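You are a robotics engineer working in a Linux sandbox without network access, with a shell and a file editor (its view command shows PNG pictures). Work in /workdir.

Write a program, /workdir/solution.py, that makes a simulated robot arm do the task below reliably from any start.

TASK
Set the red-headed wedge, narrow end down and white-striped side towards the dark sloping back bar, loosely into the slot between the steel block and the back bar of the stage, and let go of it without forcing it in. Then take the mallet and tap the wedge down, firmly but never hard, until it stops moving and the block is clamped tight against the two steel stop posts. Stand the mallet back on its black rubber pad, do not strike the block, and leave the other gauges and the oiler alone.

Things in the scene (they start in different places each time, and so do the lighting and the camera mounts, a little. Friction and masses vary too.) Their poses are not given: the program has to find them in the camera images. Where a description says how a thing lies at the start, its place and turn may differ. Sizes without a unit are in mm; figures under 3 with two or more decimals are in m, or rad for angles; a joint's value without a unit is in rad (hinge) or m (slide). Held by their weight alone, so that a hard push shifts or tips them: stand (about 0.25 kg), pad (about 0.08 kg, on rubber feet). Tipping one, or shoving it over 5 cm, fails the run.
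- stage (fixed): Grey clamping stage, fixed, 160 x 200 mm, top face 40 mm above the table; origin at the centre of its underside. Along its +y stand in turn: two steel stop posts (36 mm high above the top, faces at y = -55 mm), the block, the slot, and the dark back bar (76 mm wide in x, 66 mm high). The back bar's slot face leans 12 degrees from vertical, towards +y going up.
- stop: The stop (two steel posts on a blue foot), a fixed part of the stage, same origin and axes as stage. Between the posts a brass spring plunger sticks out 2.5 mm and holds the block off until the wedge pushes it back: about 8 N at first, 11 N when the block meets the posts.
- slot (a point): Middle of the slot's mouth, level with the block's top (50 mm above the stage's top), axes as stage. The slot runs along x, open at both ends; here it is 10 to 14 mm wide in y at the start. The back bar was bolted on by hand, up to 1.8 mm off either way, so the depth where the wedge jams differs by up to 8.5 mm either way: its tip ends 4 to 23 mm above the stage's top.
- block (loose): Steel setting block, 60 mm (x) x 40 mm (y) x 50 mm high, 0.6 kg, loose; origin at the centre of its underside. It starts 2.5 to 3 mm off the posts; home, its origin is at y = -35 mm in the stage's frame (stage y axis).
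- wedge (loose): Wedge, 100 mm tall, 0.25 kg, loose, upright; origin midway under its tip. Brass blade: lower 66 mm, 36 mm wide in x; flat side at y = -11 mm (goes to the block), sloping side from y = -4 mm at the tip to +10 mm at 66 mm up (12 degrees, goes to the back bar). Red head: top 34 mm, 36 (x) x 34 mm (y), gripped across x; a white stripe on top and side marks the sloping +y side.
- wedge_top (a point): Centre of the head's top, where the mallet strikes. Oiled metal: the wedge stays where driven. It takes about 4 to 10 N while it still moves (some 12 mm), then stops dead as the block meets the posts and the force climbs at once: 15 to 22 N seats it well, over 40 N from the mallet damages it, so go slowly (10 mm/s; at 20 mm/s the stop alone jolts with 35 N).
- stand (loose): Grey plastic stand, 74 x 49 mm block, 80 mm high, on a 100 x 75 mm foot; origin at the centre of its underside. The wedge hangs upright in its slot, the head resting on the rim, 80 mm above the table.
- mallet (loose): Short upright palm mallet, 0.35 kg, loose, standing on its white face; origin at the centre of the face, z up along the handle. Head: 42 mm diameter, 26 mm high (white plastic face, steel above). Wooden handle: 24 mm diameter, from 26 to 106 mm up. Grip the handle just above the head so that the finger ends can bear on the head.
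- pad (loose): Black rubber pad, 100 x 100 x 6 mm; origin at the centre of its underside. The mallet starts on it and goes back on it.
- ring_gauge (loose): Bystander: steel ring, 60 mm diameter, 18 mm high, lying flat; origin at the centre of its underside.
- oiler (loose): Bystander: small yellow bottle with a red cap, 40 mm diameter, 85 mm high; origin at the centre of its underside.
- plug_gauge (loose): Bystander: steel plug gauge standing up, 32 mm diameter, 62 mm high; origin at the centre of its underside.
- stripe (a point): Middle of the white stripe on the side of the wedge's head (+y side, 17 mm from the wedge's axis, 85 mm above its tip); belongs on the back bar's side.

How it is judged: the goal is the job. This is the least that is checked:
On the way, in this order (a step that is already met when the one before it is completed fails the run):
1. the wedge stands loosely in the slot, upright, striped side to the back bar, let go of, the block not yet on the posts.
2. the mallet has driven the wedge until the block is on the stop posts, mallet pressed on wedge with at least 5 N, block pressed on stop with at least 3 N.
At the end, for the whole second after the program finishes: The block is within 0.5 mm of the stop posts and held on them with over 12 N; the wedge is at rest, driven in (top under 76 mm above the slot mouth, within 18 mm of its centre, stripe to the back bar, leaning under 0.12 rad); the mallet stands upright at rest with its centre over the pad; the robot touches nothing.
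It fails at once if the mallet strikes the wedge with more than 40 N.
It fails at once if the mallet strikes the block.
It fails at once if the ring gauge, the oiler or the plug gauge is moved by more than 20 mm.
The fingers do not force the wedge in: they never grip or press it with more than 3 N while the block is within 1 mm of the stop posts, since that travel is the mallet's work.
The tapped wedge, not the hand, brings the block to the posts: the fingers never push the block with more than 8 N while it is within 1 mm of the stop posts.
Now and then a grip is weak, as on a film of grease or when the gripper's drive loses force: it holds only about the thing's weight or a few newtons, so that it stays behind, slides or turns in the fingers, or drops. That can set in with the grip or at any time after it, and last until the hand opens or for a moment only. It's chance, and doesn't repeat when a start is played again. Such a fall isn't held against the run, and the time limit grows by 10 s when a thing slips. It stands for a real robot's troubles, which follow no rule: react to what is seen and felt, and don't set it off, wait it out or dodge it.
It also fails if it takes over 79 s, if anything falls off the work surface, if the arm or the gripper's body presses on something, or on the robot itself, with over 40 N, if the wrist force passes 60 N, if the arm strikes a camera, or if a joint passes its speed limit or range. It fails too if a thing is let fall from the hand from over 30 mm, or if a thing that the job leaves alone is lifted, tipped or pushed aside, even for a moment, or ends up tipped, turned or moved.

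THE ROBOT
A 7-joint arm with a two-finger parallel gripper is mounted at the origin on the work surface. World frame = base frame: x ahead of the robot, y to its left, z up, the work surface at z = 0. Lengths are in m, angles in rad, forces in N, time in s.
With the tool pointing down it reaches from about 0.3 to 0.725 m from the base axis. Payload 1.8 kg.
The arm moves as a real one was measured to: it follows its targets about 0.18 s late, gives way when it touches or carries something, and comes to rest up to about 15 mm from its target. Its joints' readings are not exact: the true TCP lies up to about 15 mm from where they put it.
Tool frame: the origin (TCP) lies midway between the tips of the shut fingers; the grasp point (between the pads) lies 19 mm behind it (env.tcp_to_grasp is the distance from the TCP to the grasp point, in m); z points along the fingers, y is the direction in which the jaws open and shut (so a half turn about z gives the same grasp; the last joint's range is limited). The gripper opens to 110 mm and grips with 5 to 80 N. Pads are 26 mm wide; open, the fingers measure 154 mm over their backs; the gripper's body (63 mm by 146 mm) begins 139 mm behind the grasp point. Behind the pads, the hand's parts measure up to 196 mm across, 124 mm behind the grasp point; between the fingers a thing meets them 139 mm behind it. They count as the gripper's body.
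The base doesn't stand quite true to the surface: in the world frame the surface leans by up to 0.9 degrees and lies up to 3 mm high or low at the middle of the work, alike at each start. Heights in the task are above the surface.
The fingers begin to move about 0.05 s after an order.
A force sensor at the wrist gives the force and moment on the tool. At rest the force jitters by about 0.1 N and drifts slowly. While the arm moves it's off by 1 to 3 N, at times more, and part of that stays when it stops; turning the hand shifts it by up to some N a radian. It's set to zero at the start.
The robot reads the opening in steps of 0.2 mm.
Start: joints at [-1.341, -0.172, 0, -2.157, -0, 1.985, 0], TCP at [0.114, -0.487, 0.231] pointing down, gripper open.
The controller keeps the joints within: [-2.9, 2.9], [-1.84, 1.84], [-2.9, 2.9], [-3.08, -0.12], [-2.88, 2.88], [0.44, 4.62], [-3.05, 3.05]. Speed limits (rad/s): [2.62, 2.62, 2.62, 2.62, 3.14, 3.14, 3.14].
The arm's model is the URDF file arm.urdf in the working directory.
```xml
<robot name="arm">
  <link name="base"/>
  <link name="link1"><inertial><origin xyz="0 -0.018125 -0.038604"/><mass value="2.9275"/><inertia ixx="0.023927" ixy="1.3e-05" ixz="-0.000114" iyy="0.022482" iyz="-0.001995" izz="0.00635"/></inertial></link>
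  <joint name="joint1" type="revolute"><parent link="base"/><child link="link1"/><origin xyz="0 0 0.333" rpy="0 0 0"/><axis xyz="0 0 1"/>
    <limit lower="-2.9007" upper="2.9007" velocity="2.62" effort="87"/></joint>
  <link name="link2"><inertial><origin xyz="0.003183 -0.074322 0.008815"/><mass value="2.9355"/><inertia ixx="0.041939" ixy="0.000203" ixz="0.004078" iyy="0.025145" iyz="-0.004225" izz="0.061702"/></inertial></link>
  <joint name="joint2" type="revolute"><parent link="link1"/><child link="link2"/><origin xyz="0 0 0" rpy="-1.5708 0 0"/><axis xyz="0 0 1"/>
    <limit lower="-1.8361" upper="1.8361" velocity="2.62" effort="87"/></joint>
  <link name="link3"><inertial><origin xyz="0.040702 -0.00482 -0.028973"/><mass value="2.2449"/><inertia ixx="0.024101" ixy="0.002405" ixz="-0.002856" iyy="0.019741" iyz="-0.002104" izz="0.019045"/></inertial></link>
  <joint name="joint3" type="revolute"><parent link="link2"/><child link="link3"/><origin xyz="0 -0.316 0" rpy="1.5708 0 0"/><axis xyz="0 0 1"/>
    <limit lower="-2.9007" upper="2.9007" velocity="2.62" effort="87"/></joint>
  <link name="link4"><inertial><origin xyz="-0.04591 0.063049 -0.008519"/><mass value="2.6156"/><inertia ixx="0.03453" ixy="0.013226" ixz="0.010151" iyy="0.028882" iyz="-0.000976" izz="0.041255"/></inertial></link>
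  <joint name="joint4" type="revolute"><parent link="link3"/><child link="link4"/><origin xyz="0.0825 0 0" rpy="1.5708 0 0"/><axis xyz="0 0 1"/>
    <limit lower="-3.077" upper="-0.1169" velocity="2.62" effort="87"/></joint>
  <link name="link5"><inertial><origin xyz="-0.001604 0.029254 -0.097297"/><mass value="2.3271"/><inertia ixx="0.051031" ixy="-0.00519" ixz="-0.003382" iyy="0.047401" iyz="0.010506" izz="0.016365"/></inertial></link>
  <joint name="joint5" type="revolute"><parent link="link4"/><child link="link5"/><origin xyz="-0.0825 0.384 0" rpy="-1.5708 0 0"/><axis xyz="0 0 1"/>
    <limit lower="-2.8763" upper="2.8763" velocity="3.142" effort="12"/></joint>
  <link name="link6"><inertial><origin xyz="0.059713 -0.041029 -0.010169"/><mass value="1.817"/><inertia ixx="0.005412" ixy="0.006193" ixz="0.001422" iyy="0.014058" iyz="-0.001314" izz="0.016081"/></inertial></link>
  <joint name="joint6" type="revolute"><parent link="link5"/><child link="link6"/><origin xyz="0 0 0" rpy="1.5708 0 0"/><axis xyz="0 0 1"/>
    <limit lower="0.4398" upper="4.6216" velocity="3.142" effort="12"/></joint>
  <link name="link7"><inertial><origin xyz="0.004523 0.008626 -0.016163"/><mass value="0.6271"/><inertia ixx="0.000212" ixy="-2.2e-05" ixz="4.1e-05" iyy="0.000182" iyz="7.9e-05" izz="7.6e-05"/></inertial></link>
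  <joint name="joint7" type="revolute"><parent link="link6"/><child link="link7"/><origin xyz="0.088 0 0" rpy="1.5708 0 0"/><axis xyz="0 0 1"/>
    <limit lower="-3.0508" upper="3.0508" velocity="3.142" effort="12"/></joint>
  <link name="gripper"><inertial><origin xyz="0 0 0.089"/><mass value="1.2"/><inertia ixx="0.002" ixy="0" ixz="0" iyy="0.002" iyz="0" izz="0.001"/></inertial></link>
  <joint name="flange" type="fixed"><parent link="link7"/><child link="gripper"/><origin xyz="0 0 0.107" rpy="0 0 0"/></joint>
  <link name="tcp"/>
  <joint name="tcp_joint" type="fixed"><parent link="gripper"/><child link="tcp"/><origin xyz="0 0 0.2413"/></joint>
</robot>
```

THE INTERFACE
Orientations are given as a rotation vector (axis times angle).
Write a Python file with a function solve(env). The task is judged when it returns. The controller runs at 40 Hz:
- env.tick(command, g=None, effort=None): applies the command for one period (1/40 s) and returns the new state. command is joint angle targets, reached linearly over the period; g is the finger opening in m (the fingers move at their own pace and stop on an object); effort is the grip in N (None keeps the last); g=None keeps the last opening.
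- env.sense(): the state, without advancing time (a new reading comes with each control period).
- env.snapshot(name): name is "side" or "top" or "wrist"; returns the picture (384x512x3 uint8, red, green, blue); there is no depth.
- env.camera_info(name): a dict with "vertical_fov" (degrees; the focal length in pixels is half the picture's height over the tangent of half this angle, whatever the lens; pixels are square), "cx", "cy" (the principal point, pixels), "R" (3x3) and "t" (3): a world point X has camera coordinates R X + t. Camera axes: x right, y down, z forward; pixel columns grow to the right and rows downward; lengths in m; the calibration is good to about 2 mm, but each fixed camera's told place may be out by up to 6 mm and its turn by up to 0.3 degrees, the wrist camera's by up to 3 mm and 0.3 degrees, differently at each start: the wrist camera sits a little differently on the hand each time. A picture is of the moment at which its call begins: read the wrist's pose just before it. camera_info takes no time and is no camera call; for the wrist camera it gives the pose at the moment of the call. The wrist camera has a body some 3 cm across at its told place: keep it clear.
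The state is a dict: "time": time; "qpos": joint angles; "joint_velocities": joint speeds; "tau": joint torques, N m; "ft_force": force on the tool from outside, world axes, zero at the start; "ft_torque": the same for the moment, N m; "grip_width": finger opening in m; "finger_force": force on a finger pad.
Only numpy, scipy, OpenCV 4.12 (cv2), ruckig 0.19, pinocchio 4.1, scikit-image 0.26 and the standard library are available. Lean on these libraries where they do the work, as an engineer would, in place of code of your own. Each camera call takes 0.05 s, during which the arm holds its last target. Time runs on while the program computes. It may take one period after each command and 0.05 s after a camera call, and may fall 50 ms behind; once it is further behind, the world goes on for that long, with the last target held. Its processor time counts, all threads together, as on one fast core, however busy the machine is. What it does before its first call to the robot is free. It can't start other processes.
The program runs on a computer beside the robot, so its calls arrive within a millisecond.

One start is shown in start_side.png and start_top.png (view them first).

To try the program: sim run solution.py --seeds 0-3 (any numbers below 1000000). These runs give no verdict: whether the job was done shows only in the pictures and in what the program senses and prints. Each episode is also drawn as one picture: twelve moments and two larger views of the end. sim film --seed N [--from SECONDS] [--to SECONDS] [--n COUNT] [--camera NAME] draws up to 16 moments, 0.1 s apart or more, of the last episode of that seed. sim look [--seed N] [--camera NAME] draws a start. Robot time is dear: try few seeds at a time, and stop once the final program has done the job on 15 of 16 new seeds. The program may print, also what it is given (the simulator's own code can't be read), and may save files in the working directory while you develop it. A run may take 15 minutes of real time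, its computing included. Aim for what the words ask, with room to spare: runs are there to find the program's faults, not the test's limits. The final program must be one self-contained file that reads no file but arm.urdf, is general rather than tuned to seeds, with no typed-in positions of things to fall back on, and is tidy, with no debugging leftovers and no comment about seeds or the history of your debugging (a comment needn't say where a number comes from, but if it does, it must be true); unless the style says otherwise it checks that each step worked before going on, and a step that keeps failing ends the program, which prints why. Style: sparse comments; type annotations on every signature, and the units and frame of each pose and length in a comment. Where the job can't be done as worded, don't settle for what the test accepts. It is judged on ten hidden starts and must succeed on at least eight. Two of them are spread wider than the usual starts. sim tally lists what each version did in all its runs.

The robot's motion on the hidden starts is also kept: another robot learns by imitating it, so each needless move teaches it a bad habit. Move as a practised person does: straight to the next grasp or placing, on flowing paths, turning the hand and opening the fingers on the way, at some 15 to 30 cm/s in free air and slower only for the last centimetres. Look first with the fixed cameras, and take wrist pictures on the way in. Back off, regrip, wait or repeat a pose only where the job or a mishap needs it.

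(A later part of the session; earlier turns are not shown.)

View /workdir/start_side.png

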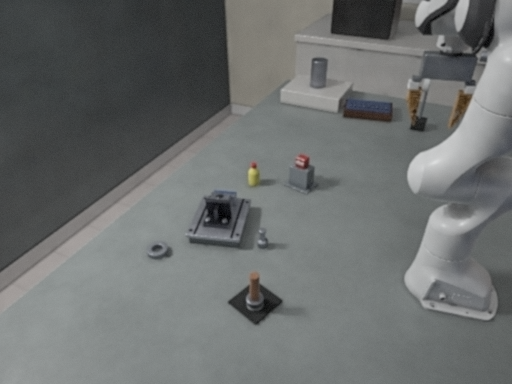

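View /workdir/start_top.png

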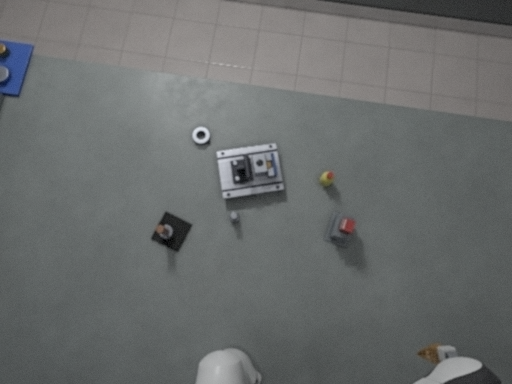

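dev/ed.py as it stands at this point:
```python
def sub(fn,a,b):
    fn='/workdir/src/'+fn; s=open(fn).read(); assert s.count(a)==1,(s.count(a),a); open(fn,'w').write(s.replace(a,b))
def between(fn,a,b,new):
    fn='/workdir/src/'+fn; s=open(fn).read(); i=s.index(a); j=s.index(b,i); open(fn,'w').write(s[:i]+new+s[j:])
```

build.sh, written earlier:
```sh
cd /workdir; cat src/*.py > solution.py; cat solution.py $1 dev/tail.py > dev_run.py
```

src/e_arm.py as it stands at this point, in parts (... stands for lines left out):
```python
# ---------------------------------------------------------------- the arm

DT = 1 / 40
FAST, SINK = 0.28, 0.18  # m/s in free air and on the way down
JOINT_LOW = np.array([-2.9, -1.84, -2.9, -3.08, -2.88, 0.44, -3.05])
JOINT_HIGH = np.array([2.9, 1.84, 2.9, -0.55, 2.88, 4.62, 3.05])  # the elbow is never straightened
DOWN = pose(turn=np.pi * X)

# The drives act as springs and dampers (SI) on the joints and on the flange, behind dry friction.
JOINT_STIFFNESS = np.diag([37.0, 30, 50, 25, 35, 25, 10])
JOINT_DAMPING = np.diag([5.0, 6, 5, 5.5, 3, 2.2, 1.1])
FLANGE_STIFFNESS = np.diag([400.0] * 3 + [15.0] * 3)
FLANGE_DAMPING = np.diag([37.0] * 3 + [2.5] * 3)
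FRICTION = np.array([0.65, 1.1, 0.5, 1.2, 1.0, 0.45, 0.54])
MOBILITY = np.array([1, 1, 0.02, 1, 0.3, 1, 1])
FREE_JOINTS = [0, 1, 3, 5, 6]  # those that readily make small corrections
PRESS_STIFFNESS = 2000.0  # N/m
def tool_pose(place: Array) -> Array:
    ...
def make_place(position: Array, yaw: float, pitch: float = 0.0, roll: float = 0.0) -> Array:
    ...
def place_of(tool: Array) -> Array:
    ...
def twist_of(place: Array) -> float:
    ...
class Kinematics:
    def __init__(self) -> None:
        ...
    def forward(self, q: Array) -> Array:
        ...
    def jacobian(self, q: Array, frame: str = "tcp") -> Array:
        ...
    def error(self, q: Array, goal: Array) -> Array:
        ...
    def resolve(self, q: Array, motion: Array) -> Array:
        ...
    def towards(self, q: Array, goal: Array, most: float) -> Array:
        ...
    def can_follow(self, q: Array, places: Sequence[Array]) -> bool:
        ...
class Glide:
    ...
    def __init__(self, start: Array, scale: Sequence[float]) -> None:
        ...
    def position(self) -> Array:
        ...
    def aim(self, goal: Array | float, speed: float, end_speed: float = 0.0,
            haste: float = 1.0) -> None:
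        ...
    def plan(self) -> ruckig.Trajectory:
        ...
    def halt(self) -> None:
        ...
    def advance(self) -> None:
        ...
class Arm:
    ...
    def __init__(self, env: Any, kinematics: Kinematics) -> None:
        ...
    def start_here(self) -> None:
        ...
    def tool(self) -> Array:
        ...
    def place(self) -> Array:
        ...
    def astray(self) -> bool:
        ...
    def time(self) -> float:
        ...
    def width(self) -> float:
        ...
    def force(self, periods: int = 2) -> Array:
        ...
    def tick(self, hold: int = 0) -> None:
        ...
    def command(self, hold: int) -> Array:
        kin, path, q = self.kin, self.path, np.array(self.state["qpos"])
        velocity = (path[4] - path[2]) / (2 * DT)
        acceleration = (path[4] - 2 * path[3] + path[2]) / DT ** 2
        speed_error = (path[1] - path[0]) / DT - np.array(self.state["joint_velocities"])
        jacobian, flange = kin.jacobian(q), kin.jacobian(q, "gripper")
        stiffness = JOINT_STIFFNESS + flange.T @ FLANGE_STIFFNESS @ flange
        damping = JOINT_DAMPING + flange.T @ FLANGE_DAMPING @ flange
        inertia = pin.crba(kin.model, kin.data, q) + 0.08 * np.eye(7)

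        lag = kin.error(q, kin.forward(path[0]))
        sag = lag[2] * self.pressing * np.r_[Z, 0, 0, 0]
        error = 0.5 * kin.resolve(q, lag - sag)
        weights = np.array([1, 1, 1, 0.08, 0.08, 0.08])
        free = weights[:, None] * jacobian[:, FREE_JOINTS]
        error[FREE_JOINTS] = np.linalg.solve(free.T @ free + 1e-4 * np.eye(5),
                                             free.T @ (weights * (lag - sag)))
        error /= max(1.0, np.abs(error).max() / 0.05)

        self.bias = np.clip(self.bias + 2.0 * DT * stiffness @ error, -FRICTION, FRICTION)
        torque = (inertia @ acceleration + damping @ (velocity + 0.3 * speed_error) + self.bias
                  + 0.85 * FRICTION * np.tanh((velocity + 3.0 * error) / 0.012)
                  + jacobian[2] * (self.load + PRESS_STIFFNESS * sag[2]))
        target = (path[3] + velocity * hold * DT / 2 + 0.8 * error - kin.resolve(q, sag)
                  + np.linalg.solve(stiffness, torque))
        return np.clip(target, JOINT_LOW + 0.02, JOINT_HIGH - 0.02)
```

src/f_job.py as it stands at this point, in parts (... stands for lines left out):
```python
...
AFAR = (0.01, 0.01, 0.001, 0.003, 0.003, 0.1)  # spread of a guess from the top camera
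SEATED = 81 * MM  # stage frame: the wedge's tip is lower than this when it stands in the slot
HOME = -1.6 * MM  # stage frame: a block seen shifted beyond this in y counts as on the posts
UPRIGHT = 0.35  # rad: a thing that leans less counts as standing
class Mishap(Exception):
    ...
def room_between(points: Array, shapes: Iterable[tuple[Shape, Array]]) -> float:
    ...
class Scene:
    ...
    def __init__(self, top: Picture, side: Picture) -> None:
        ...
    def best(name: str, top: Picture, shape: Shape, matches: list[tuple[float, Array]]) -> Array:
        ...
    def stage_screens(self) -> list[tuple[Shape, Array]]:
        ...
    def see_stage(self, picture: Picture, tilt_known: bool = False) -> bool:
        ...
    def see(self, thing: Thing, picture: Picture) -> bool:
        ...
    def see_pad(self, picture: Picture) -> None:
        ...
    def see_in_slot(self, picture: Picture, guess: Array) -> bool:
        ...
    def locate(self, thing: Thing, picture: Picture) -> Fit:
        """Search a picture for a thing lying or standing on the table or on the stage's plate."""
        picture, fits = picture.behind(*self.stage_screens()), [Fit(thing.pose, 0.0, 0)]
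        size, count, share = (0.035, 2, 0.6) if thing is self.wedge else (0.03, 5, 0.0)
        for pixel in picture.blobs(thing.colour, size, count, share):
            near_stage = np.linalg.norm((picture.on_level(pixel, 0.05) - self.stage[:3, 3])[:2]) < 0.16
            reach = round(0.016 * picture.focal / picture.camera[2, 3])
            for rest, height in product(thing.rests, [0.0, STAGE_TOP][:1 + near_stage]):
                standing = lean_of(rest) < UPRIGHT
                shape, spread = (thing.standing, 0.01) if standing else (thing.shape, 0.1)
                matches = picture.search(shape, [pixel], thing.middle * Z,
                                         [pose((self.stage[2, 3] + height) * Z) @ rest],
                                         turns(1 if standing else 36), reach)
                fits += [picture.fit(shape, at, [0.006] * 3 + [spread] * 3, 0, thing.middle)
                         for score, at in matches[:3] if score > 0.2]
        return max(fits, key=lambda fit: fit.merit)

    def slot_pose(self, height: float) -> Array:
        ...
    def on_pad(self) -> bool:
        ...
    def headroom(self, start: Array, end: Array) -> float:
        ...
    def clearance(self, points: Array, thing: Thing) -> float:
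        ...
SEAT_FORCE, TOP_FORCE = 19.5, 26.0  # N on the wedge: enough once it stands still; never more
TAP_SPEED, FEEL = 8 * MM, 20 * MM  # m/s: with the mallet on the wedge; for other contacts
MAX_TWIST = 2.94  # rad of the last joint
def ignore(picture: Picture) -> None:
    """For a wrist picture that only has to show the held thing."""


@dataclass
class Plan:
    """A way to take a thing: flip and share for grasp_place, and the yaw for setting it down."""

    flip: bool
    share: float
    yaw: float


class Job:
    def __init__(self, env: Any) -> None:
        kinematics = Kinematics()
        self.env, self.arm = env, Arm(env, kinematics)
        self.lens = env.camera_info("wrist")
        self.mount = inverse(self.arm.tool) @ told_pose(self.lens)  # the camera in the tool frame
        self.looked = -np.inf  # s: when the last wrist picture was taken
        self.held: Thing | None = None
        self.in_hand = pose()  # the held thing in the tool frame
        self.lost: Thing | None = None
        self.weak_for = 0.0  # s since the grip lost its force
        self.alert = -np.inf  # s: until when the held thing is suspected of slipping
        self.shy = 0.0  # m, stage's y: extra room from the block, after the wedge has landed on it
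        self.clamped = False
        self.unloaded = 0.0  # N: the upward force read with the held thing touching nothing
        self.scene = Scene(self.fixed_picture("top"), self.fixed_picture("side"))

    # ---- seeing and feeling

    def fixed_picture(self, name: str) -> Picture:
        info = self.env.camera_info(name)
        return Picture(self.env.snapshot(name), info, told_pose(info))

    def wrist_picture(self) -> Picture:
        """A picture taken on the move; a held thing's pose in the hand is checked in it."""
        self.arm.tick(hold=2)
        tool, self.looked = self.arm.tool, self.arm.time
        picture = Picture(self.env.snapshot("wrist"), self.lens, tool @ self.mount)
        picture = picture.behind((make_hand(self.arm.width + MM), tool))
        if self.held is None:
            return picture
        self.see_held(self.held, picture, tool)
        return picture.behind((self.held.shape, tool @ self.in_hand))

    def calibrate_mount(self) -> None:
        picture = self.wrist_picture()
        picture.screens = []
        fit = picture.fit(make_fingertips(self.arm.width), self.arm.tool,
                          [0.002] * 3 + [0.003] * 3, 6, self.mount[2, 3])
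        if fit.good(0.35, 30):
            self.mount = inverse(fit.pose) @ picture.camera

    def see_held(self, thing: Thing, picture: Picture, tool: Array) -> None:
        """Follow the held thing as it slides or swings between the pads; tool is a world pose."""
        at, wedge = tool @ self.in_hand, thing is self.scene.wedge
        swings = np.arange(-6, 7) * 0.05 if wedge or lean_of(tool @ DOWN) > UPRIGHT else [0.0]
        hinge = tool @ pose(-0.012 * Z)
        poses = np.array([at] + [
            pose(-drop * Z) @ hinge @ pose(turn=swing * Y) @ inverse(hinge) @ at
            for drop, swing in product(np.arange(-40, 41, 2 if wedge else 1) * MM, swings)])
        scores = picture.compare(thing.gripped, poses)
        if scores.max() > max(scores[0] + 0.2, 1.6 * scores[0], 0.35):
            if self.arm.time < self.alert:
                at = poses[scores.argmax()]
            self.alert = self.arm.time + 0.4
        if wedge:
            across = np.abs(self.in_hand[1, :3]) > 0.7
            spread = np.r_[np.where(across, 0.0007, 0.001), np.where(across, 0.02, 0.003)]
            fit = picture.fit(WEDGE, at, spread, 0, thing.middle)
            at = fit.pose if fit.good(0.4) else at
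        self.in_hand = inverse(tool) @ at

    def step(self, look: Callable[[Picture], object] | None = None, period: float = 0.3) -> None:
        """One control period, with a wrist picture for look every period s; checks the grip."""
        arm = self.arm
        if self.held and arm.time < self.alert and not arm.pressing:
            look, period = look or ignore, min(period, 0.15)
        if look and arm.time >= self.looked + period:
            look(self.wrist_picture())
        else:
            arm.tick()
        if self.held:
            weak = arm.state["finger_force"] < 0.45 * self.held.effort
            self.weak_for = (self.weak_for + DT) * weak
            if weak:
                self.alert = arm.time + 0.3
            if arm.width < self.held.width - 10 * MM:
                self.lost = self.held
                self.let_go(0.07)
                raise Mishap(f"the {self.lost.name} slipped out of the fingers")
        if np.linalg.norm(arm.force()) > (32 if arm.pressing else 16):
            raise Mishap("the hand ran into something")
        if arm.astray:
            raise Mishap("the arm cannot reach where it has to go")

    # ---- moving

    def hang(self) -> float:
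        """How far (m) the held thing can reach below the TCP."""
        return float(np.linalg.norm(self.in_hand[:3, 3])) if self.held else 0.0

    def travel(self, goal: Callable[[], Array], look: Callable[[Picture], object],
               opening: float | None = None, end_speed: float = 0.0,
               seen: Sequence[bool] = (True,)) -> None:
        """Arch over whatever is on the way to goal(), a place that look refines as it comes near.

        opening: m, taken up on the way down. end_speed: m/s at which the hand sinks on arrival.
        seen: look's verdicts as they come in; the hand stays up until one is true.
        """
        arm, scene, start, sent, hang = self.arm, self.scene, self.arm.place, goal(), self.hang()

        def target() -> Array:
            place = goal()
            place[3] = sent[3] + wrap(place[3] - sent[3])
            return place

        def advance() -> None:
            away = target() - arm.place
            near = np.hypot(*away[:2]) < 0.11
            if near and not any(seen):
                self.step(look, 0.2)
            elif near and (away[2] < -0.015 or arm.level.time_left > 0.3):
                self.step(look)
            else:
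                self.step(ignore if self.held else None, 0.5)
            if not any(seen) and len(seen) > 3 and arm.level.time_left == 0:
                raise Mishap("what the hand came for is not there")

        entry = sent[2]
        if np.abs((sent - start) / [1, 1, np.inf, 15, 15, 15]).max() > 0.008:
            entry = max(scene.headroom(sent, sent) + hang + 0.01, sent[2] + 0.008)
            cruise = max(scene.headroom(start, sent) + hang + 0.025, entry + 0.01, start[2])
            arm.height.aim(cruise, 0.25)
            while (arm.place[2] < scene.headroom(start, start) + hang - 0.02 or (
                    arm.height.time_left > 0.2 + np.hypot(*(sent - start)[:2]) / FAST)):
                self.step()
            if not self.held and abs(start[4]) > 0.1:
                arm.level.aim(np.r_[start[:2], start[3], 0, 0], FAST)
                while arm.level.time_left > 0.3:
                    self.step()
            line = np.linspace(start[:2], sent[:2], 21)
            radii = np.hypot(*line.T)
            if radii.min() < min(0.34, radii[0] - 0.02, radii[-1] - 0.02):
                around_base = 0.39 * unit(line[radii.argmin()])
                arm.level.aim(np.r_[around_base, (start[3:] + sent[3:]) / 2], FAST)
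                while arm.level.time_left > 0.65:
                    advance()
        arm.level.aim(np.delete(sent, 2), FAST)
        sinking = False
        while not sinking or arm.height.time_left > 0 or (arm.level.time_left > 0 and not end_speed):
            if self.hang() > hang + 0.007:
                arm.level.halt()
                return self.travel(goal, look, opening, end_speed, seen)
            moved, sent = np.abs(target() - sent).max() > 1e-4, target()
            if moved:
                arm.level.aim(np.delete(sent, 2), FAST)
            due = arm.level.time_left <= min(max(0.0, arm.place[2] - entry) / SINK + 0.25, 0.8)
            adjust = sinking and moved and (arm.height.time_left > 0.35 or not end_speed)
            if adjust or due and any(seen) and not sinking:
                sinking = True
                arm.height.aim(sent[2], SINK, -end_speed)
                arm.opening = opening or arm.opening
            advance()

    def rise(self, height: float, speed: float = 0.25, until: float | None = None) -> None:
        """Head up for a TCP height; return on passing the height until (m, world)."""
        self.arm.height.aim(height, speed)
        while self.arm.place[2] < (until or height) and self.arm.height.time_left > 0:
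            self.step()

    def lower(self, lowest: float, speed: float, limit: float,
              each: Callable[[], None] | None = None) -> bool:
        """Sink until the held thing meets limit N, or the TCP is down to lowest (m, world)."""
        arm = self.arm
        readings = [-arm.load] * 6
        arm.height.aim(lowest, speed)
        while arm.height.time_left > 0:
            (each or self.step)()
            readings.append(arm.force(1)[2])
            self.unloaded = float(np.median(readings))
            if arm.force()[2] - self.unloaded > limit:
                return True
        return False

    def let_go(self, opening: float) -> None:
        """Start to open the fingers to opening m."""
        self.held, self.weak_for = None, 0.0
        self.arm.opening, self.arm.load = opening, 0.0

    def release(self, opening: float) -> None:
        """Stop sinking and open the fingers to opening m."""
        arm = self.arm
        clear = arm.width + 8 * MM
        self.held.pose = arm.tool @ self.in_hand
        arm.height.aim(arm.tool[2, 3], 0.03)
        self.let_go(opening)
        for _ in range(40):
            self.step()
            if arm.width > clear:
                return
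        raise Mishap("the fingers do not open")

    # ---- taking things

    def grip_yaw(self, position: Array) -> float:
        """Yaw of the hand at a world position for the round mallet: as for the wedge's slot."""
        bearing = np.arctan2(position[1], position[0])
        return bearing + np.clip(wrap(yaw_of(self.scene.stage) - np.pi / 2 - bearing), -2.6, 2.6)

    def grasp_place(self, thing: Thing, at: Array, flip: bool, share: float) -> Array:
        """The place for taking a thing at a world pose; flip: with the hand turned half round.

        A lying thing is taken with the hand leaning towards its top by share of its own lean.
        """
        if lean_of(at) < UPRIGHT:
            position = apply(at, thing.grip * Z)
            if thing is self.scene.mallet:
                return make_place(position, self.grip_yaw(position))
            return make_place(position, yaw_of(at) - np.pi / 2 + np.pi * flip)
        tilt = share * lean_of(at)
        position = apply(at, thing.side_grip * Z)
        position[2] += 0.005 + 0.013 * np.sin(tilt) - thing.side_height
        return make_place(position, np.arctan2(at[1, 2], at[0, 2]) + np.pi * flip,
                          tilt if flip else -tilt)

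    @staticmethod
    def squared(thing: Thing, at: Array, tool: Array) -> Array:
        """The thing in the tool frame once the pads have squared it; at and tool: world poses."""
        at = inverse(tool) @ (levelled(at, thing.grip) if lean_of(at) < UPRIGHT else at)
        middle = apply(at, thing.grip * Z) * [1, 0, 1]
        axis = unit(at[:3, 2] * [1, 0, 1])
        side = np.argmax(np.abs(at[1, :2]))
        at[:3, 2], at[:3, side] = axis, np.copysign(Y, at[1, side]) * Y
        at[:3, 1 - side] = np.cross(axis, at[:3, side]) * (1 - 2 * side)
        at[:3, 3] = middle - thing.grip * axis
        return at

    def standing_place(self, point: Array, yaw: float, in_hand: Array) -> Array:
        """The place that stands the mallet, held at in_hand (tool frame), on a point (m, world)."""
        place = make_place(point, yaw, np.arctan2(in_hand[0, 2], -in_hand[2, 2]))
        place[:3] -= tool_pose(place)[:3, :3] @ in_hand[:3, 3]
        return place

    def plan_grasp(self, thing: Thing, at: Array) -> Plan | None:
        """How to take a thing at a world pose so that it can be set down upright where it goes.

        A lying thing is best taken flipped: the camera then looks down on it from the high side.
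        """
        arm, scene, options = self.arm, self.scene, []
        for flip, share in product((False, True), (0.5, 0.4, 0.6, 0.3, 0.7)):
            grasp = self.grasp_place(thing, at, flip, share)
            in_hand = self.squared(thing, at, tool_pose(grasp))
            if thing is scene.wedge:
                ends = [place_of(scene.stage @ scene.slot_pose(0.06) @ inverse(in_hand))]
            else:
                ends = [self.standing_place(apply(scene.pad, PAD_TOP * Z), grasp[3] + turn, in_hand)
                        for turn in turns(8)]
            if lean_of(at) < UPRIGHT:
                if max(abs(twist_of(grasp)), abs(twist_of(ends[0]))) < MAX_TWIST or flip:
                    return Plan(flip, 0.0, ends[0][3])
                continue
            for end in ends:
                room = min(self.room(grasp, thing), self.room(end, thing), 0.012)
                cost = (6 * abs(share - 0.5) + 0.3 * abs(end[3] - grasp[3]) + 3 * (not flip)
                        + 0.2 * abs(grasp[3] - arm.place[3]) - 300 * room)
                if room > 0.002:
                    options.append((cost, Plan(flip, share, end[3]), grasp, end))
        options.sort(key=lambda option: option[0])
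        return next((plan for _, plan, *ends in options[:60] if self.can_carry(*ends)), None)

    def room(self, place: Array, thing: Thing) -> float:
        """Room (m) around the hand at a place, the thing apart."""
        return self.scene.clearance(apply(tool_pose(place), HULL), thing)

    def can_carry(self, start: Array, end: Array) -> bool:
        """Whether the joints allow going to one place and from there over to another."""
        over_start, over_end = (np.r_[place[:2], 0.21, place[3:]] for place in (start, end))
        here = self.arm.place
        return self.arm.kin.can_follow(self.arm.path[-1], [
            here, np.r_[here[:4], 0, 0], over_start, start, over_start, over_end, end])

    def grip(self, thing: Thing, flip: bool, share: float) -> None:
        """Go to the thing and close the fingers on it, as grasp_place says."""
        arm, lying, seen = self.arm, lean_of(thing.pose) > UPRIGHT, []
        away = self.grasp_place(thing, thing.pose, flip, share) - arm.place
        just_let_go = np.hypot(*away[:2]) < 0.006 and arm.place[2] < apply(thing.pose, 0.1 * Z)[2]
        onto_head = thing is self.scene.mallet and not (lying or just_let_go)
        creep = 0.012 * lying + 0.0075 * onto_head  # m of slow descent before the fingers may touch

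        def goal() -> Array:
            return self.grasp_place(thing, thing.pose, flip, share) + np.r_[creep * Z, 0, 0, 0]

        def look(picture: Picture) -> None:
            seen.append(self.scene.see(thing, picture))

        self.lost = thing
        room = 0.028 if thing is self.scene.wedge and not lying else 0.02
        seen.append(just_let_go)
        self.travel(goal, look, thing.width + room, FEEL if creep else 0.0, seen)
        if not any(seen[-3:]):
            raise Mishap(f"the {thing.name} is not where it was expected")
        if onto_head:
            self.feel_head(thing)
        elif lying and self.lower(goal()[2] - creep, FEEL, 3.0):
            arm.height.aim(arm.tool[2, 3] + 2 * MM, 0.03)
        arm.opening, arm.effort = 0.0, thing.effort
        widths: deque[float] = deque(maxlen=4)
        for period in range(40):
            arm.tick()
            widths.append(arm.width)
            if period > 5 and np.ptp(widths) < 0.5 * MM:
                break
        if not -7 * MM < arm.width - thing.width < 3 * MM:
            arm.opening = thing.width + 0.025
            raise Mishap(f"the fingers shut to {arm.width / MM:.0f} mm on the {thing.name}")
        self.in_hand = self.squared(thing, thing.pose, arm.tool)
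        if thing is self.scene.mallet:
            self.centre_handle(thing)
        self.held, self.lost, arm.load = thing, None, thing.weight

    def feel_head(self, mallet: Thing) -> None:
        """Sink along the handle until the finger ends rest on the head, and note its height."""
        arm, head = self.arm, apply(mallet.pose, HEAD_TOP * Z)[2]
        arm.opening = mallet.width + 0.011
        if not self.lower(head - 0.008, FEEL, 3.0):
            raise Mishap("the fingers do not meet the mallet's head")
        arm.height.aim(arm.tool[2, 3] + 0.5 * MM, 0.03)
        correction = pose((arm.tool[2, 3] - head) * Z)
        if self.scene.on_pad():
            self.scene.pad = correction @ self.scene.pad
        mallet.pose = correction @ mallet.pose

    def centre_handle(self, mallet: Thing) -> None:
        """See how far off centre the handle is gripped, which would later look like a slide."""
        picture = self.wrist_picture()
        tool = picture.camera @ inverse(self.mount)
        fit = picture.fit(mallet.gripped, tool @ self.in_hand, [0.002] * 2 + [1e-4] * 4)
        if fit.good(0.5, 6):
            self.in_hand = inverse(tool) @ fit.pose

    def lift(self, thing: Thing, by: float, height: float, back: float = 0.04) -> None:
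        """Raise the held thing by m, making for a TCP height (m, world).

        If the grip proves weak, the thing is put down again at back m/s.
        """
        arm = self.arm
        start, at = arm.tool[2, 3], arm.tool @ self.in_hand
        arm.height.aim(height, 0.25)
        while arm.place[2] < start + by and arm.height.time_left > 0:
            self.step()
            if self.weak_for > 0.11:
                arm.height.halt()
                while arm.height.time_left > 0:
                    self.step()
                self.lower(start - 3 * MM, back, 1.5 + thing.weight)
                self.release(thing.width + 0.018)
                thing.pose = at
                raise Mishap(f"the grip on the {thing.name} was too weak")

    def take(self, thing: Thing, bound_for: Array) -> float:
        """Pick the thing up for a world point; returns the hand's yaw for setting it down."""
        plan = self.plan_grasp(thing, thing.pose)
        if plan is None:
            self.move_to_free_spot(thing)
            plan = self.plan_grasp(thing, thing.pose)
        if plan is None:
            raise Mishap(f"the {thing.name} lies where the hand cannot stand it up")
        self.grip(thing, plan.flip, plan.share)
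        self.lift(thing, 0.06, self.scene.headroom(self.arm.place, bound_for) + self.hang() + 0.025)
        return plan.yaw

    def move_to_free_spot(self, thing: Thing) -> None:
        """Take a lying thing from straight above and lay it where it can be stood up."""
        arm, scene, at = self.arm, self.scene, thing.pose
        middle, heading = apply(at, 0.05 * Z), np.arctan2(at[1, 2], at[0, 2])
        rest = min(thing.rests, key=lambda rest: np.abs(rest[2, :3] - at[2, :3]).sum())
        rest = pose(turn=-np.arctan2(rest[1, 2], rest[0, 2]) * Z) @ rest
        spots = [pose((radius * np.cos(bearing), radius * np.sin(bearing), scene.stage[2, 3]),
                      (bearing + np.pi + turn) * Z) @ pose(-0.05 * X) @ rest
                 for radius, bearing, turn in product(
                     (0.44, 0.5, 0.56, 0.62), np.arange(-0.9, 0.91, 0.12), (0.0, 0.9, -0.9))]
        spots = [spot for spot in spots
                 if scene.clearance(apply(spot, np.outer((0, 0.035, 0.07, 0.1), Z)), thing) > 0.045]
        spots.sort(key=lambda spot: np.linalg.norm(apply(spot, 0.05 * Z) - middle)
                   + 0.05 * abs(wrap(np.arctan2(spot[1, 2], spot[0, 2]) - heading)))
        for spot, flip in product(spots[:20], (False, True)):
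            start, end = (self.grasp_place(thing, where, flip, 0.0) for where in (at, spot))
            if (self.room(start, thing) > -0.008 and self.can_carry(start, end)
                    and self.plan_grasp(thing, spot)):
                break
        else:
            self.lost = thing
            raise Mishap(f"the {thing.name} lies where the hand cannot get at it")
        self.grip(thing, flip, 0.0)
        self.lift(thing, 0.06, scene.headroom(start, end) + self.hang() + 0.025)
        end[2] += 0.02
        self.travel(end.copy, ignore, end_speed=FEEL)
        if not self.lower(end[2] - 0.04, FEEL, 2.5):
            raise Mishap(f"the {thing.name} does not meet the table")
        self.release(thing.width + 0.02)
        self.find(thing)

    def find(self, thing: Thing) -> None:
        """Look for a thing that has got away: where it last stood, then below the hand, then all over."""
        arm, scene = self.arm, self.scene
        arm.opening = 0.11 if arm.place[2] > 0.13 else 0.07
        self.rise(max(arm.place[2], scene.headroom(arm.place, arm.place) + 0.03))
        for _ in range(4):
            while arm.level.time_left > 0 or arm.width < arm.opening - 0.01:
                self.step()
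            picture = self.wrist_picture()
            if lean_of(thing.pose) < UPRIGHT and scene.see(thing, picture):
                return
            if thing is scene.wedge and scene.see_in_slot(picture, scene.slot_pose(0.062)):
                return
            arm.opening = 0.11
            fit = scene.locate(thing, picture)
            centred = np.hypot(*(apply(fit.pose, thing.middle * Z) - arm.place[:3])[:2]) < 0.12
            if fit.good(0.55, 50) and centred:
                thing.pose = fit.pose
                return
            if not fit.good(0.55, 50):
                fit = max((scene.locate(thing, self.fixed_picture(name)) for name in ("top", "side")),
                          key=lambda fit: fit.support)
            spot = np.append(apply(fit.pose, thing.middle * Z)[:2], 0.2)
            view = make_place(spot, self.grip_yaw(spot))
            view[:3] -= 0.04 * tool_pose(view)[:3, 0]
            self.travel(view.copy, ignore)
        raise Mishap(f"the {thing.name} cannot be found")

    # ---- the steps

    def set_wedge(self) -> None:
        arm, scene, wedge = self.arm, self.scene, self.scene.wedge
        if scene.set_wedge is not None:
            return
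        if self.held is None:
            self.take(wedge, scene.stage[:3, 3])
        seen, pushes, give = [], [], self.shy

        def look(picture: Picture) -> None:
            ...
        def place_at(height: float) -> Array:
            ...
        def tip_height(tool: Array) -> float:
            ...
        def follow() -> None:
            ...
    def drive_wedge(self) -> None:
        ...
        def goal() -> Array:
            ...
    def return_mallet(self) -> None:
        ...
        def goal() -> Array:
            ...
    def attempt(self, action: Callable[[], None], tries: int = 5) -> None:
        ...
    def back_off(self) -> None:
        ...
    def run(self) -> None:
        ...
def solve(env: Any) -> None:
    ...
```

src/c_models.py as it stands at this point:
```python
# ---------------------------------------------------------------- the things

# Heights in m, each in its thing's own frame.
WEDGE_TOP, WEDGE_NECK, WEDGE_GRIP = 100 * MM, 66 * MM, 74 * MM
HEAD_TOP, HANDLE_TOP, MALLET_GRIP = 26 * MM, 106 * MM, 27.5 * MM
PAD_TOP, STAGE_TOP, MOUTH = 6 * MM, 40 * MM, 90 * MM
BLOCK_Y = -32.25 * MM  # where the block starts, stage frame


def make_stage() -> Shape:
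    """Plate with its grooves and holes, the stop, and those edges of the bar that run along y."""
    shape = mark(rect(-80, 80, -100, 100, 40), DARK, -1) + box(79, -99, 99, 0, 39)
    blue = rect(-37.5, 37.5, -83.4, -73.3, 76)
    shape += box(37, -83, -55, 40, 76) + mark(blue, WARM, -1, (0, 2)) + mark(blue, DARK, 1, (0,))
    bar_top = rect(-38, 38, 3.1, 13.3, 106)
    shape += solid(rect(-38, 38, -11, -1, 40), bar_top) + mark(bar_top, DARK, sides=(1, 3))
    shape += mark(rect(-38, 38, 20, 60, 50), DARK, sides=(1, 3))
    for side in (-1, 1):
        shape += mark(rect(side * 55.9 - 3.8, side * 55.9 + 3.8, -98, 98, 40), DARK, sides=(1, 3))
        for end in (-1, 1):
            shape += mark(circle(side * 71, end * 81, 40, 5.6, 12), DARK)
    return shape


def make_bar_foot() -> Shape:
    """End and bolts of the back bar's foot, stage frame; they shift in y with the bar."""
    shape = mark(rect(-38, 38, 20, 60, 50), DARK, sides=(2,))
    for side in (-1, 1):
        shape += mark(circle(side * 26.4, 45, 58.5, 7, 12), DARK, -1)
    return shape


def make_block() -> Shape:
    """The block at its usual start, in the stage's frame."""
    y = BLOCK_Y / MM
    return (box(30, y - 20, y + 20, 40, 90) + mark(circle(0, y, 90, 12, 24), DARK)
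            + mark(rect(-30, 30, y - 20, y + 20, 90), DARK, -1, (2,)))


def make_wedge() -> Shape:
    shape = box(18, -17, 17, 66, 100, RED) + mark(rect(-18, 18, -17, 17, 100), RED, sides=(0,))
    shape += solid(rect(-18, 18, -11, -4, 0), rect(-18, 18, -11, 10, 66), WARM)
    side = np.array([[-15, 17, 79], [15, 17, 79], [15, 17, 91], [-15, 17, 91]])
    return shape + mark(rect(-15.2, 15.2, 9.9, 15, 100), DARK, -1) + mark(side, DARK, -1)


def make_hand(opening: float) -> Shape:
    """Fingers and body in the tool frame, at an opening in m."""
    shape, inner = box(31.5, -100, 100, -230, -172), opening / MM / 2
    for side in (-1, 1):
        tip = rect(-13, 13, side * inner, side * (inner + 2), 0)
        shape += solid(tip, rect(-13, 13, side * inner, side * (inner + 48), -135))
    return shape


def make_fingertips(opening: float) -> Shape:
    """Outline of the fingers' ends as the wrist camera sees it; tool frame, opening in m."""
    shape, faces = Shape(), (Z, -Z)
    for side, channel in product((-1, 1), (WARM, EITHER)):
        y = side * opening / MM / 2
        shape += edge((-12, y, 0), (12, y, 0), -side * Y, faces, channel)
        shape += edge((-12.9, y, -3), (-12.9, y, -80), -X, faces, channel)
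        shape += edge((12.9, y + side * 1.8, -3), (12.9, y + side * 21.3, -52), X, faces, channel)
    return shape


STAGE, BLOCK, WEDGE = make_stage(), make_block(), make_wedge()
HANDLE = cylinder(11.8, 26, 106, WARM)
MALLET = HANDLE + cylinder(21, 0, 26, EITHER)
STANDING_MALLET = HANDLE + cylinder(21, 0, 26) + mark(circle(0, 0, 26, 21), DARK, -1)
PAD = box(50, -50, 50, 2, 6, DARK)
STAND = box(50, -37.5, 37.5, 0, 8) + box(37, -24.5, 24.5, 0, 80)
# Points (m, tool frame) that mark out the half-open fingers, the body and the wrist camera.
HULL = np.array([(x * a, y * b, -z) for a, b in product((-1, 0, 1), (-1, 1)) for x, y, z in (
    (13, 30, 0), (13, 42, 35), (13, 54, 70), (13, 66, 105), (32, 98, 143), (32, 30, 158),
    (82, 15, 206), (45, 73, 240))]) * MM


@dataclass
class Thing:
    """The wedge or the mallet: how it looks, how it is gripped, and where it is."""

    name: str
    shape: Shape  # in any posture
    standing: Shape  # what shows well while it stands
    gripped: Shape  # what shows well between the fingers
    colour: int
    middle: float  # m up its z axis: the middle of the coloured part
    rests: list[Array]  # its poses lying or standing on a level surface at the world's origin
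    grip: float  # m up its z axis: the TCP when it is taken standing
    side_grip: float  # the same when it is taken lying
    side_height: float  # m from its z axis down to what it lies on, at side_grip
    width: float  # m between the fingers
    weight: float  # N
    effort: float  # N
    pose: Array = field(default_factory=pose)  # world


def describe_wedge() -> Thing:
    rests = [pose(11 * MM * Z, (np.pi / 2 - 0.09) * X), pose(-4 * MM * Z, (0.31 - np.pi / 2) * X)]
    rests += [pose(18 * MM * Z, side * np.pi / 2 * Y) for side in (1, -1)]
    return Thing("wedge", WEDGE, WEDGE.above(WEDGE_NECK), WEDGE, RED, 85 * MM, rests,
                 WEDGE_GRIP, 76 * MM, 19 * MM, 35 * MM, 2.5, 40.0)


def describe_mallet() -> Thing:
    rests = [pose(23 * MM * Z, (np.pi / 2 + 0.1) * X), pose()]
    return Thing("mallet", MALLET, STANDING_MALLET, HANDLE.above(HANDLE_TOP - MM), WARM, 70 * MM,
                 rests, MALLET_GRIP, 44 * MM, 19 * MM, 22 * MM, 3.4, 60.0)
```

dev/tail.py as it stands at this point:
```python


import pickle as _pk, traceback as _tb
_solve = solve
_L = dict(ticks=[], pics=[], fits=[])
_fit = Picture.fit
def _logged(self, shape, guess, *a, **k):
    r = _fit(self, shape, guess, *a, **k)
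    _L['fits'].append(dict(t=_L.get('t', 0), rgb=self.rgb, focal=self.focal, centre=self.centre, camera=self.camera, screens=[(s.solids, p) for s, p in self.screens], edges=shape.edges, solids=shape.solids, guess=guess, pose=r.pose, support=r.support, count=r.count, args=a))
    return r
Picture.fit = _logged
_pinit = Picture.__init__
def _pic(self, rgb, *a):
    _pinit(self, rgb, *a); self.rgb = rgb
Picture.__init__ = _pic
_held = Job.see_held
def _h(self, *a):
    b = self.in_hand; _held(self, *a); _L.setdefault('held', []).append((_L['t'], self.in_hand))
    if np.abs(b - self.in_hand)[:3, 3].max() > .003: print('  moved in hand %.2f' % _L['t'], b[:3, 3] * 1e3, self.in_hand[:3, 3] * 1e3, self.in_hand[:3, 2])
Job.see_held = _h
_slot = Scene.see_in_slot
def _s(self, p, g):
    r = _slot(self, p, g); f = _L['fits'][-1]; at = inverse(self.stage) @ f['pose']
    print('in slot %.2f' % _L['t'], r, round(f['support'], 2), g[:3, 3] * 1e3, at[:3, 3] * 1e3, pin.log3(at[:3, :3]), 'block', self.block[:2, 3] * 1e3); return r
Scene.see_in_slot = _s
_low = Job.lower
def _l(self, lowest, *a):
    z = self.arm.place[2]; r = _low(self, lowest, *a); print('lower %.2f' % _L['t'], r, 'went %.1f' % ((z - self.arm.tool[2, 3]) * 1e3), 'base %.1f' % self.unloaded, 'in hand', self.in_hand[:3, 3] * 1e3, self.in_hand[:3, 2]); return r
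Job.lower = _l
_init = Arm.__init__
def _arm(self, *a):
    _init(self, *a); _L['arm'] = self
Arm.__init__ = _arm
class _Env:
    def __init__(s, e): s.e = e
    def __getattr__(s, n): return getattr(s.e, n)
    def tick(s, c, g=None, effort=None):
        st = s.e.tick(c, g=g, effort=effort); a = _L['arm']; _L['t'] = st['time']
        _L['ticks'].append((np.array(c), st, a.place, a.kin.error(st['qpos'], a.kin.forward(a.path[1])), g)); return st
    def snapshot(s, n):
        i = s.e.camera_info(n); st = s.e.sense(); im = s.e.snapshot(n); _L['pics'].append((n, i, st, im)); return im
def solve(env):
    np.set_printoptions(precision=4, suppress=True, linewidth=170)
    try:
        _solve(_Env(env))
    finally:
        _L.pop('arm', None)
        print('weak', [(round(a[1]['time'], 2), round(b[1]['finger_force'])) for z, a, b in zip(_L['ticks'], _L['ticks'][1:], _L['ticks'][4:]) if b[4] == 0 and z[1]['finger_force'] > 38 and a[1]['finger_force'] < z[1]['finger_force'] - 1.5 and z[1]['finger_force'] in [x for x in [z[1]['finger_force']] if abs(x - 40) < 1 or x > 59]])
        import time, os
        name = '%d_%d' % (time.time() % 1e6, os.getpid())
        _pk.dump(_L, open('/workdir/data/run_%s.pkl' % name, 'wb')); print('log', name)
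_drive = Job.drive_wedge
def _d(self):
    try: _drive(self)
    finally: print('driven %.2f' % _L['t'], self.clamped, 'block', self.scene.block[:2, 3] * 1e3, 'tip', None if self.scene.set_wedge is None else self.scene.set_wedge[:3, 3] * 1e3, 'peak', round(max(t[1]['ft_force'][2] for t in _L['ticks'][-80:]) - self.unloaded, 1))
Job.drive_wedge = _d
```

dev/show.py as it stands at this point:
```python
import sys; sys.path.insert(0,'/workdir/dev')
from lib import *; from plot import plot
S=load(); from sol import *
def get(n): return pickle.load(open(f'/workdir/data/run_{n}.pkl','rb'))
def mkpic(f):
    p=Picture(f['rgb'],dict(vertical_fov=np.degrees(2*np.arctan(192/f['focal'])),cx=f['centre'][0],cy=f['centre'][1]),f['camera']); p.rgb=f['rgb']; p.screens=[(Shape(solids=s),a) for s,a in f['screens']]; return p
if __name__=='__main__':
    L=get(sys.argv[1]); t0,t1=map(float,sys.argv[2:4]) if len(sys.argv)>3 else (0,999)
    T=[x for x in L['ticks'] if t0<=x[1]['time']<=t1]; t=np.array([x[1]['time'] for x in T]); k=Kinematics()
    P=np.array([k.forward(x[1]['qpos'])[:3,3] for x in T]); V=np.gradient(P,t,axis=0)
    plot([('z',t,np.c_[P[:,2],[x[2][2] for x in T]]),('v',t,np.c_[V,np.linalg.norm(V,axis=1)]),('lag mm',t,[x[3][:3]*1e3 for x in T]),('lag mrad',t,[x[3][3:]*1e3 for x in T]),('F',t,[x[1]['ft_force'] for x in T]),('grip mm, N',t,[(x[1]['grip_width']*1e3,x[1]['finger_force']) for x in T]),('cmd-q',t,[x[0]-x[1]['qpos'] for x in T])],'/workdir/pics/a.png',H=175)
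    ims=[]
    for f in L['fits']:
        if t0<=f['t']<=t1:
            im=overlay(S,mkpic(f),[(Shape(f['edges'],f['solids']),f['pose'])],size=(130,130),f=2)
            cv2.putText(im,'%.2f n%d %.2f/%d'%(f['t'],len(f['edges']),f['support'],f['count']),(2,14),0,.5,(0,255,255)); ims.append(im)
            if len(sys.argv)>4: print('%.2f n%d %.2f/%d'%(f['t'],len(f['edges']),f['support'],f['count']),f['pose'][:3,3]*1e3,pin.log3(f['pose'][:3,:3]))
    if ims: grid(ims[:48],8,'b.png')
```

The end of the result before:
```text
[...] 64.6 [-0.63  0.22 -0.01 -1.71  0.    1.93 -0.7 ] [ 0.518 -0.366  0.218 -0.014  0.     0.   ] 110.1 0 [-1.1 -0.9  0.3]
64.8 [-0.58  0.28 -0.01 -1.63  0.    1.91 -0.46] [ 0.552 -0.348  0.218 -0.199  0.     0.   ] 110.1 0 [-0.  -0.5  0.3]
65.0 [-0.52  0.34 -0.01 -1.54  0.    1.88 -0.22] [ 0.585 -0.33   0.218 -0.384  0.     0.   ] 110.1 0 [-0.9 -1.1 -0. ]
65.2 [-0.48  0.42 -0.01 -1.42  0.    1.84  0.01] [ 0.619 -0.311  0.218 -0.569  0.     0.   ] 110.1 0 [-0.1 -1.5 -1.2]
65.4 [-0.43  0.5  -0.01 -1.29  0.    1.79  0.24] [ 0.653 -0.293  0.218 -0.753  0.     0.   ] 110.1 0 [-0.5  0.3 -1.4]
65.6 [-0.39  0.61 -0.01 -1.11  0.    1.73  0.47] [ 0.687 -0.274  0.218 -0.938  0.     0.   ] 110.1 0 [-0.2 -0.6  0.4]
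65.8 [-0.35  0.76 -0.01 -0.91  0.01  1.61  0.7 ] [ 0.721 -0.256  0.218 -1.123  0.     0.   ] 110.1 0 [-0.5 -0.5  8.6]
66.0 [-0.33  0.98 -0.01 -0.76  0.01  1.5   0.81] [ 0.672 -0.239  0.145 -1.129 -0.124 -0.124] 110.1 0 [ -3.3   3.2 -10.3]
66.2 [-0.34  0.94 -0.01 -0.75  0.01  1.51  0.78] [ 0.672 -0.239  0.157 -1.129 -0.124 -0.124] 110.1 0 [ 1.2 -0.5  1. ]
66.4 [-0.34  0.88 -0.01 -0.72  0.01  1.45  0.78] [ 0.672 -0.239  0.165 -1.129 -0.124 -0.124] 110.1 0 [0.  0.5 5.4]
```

```bash
cd /workdir/dev && rm ../data/run_224585_10773.pkl && python - <<'E'
from ed import *
f='e_arm.py'
sub(f,'''JOINT_HIGH = np.array([2.9, 1.84, 2.9, -0.55, 2.88, 4.62, 3.05])  # the elbow is never straightened
''','''JOINT_HIGH = np.array([2.9, 1.84, 2.9, -0.55, 2.88, 4.62, 3.05])  # the elbow is never straightened
TARGET_HIGH = np.array([2.9, 1.84, 2.9, -0.12, 2.88, 4.62, 3.05])  # but its target may run ahead
''')
sub(f,'np.clip(target, JOINT_LOW + 0.02, JOINT_HIGH - 0.02)','np.clip(target, JOINT_LOW + 0.02, TARGET_HIGH - 0.02)')
f='f_job.py'
sub(f,'elif lying and self.lower(goal()[2] - creep, FEEL, 3.0):','elif lying and self.lower(goal()[2] - creep - 0.01, FEEL, 3.0):')
sub(f,'arm.height.aim(arm.tool[2, 3] + 2 * MM, 0.03)','arm.height.aim(arm.tool[2, 3] + 1.5 * MM, 0.03)')
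sub(f,'''        swings = np.arange(-6, 7) * 0.05 if wedge or lean_of(tool @ DOWN) > UPRIGHT else [0.0]
''','''        shape, swings = thing.shape, np.arange(-6, 7) * 0.05
        if not wedge and lean_of(self.in_hand @ DOWN) < UPRIGHT:
            shape, swings = HANDLE_END, [0.0]
''')
sub(f,'picture.compare(thing.gripped, poses)','picture.compare(shape, poses)')
sub(f,'''        if thing is self.scene.mallet:
            self.centre_handle(thing)
''','''        if thing is self.scene.mallet and not lying:
            self.centre_handle()
''')
sub(f,'def centre_handle(self, mallet: Thing)','def centre_handle(self)')
sub(f,'picture.fit(mallet.gripped,','picture.fit(HANDLE_END,')
sub(f,'''        return Picture(self.env.snapshot(name), info, told_pose(info))
''','''        picture = Picture(self.env.snapshot(name), info, told_pose(info))
        return picture.behind((make_hand(self.arm.width + 0.01), self.arm.tool))
''')
between(f,'        picture, fits = picture.behind(*self.stage_screens())','            near_stage =','''        other = self.mallet if thing is self.wedge else self.wedge
        picture = picture.behind(*self.stage_screens(), (other.shape, other.pose))
        size, count, share = (0.035, 2, 0.6) if thing is self.wedge else (0.03, 5, 0.0)
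        fits = [Fit(thing.pose, 0.0, 0)]
        for pixel in picture.blobs(thing.colour, size, count, share):
            spot = picture.on_level(pixel, 0.04)
            if np.linalg.norm(self.bystanders - spot, axis=1).min(initial=1.0) < 0.018:
                continue
''')
sub(f,'near_stage = np.linalg.norm((picture.on_level(pixel, 0.05) - self.stage[:3, 3])[:2]) < 0.16','near_stage = np.hypot(*(spot - self.stage[:3, 3])[:2]) < 0.16')
between(f,'    def find(self','    # ---- the steps','''    def find(self, thing: Thing) -> None:
        """Look for a thing that has got away: where it was last, below the hand, then all over."""
        arm, scene = self.arm, self.scene
        arm.opening = 0.11 if arm.place[2] > 0.13 else 0.07
        self.rise(max(arm.place[2], scene.headroom(arm.place, arm.place) + 0.03))
        if abs(arm.place[4]) > 0.1:
            self.hover(arm.place)
        for _ in range(4):
            while arm.level.time_left > 0 or arm.width < arm.opening - 0.01:
                self.step()
            picture = self.wrist_picture()
            if lean_of(thing.pose) < UPRIGHT and scene.see(thing, picture):
                return
            if thing is scene.wedge and scene.see_in_slot(picture, scene.slot_pose(0.062)):
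                return
            arm.opening = 0.11
            fit = scene.locate(thing, picture)
            if not fit.good(0.55, 50):
                fits = [scene.locate(thing, self.fixed_picture(name)) for name in ("top", "side")]
                fit = max(fits, key=lambda fit: fit.support)
            elif np.hypot(*(apply(fit.pose, thing.middle * Z) - arm.place[:3])[:2]) < 0.12:
                thing.pose = fit.pose
                return
            self.hover(apply(fit.pose, thing.middle * Z))
        raise Mishap(f"the {thing.name} cannot be found")

    def hover(self, point: Array) -> None:
        """Go to where the wrist camera looks down on a point (m, world)."""
        view = make_place(np.append(point[:2], 0.2), self.grip_yaw(point))
        view[:3] -= 0.04 * tool_pose(view)[:3, 0]
        view[:2] *= min(1.0, 0.72 / np.hypot(*view[:2]))
        self.travel(view.copy, ignore)

''')
f='c_models.py'
sub(f,'''    gripped: Shape  # what shows well between the fingers
''','')
sub(f,'WEDGE.above(WEDGE_NECK), WEDGE, RED','WEDGE.above(WEDGE_NECK), RED')
sub(f,'''STANDING_MALLET, HANDLE.above(HANDLE_TOP - MM), WARM, 70 * MM,
                 rests, MALLET_GRIP,''','''STANDING_MALLET, WARM, 70 * MM, rests,
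                 MALLET_GRIP,''')
sub(f,'MALLET = HANDLE + cylinder(21, 0, 26, EITHER)','HANDLE_END = HANDLE.above(HANDLE_TOP - MM)\nMALLET = HANDLE + cylinder(21, 0, 26, EITHER)')
s=open('tail.py').read()
s=s.replace("        import time, os\n","""        import time, os
        if len(_L['pics']) > 70:
            enc = {id(p[3]): cv2.imencode('.jpg', p[3], [1, 97])[1] for p in _L['pics']}
            _L['pics'] = [p[:3] + (enc[id(p[3])],) for p in _L['pics']]
            for f in _L['fits']: f['rgb'] = enc[id(f['rgb'])]
""")
open('tail.py','w').write(s)
s=open('show.py').read()
s=s.replace("def get(n): return pickle.load(open(f'/workdir/data/run_{n}.pkl','rb'))","""def get(n):
    L=pickle.load(open(f'/workdir/data/run_{n}.pkl','rb')); d=lambda a:cv2.imdecode(a,1) if a.ndim<3 else a
    L['pics']=[p[:3]+(d(p[3]),) for p in L['pics']]
    for f in L['fits']: f['rgb']=d(f['rgb'])
    return L""")
open('show.py','w').write(s)
E
cd .. && sh dev/build.sh && python dev/show.py 224580_10776 4 15 >/dev/null; sim film --seed 15 --from 4.5 --to 15 --n 16
```

View /workdir/pics/part_6_15.png

```text
picture: /workdir/pics/part_6_15.png
```

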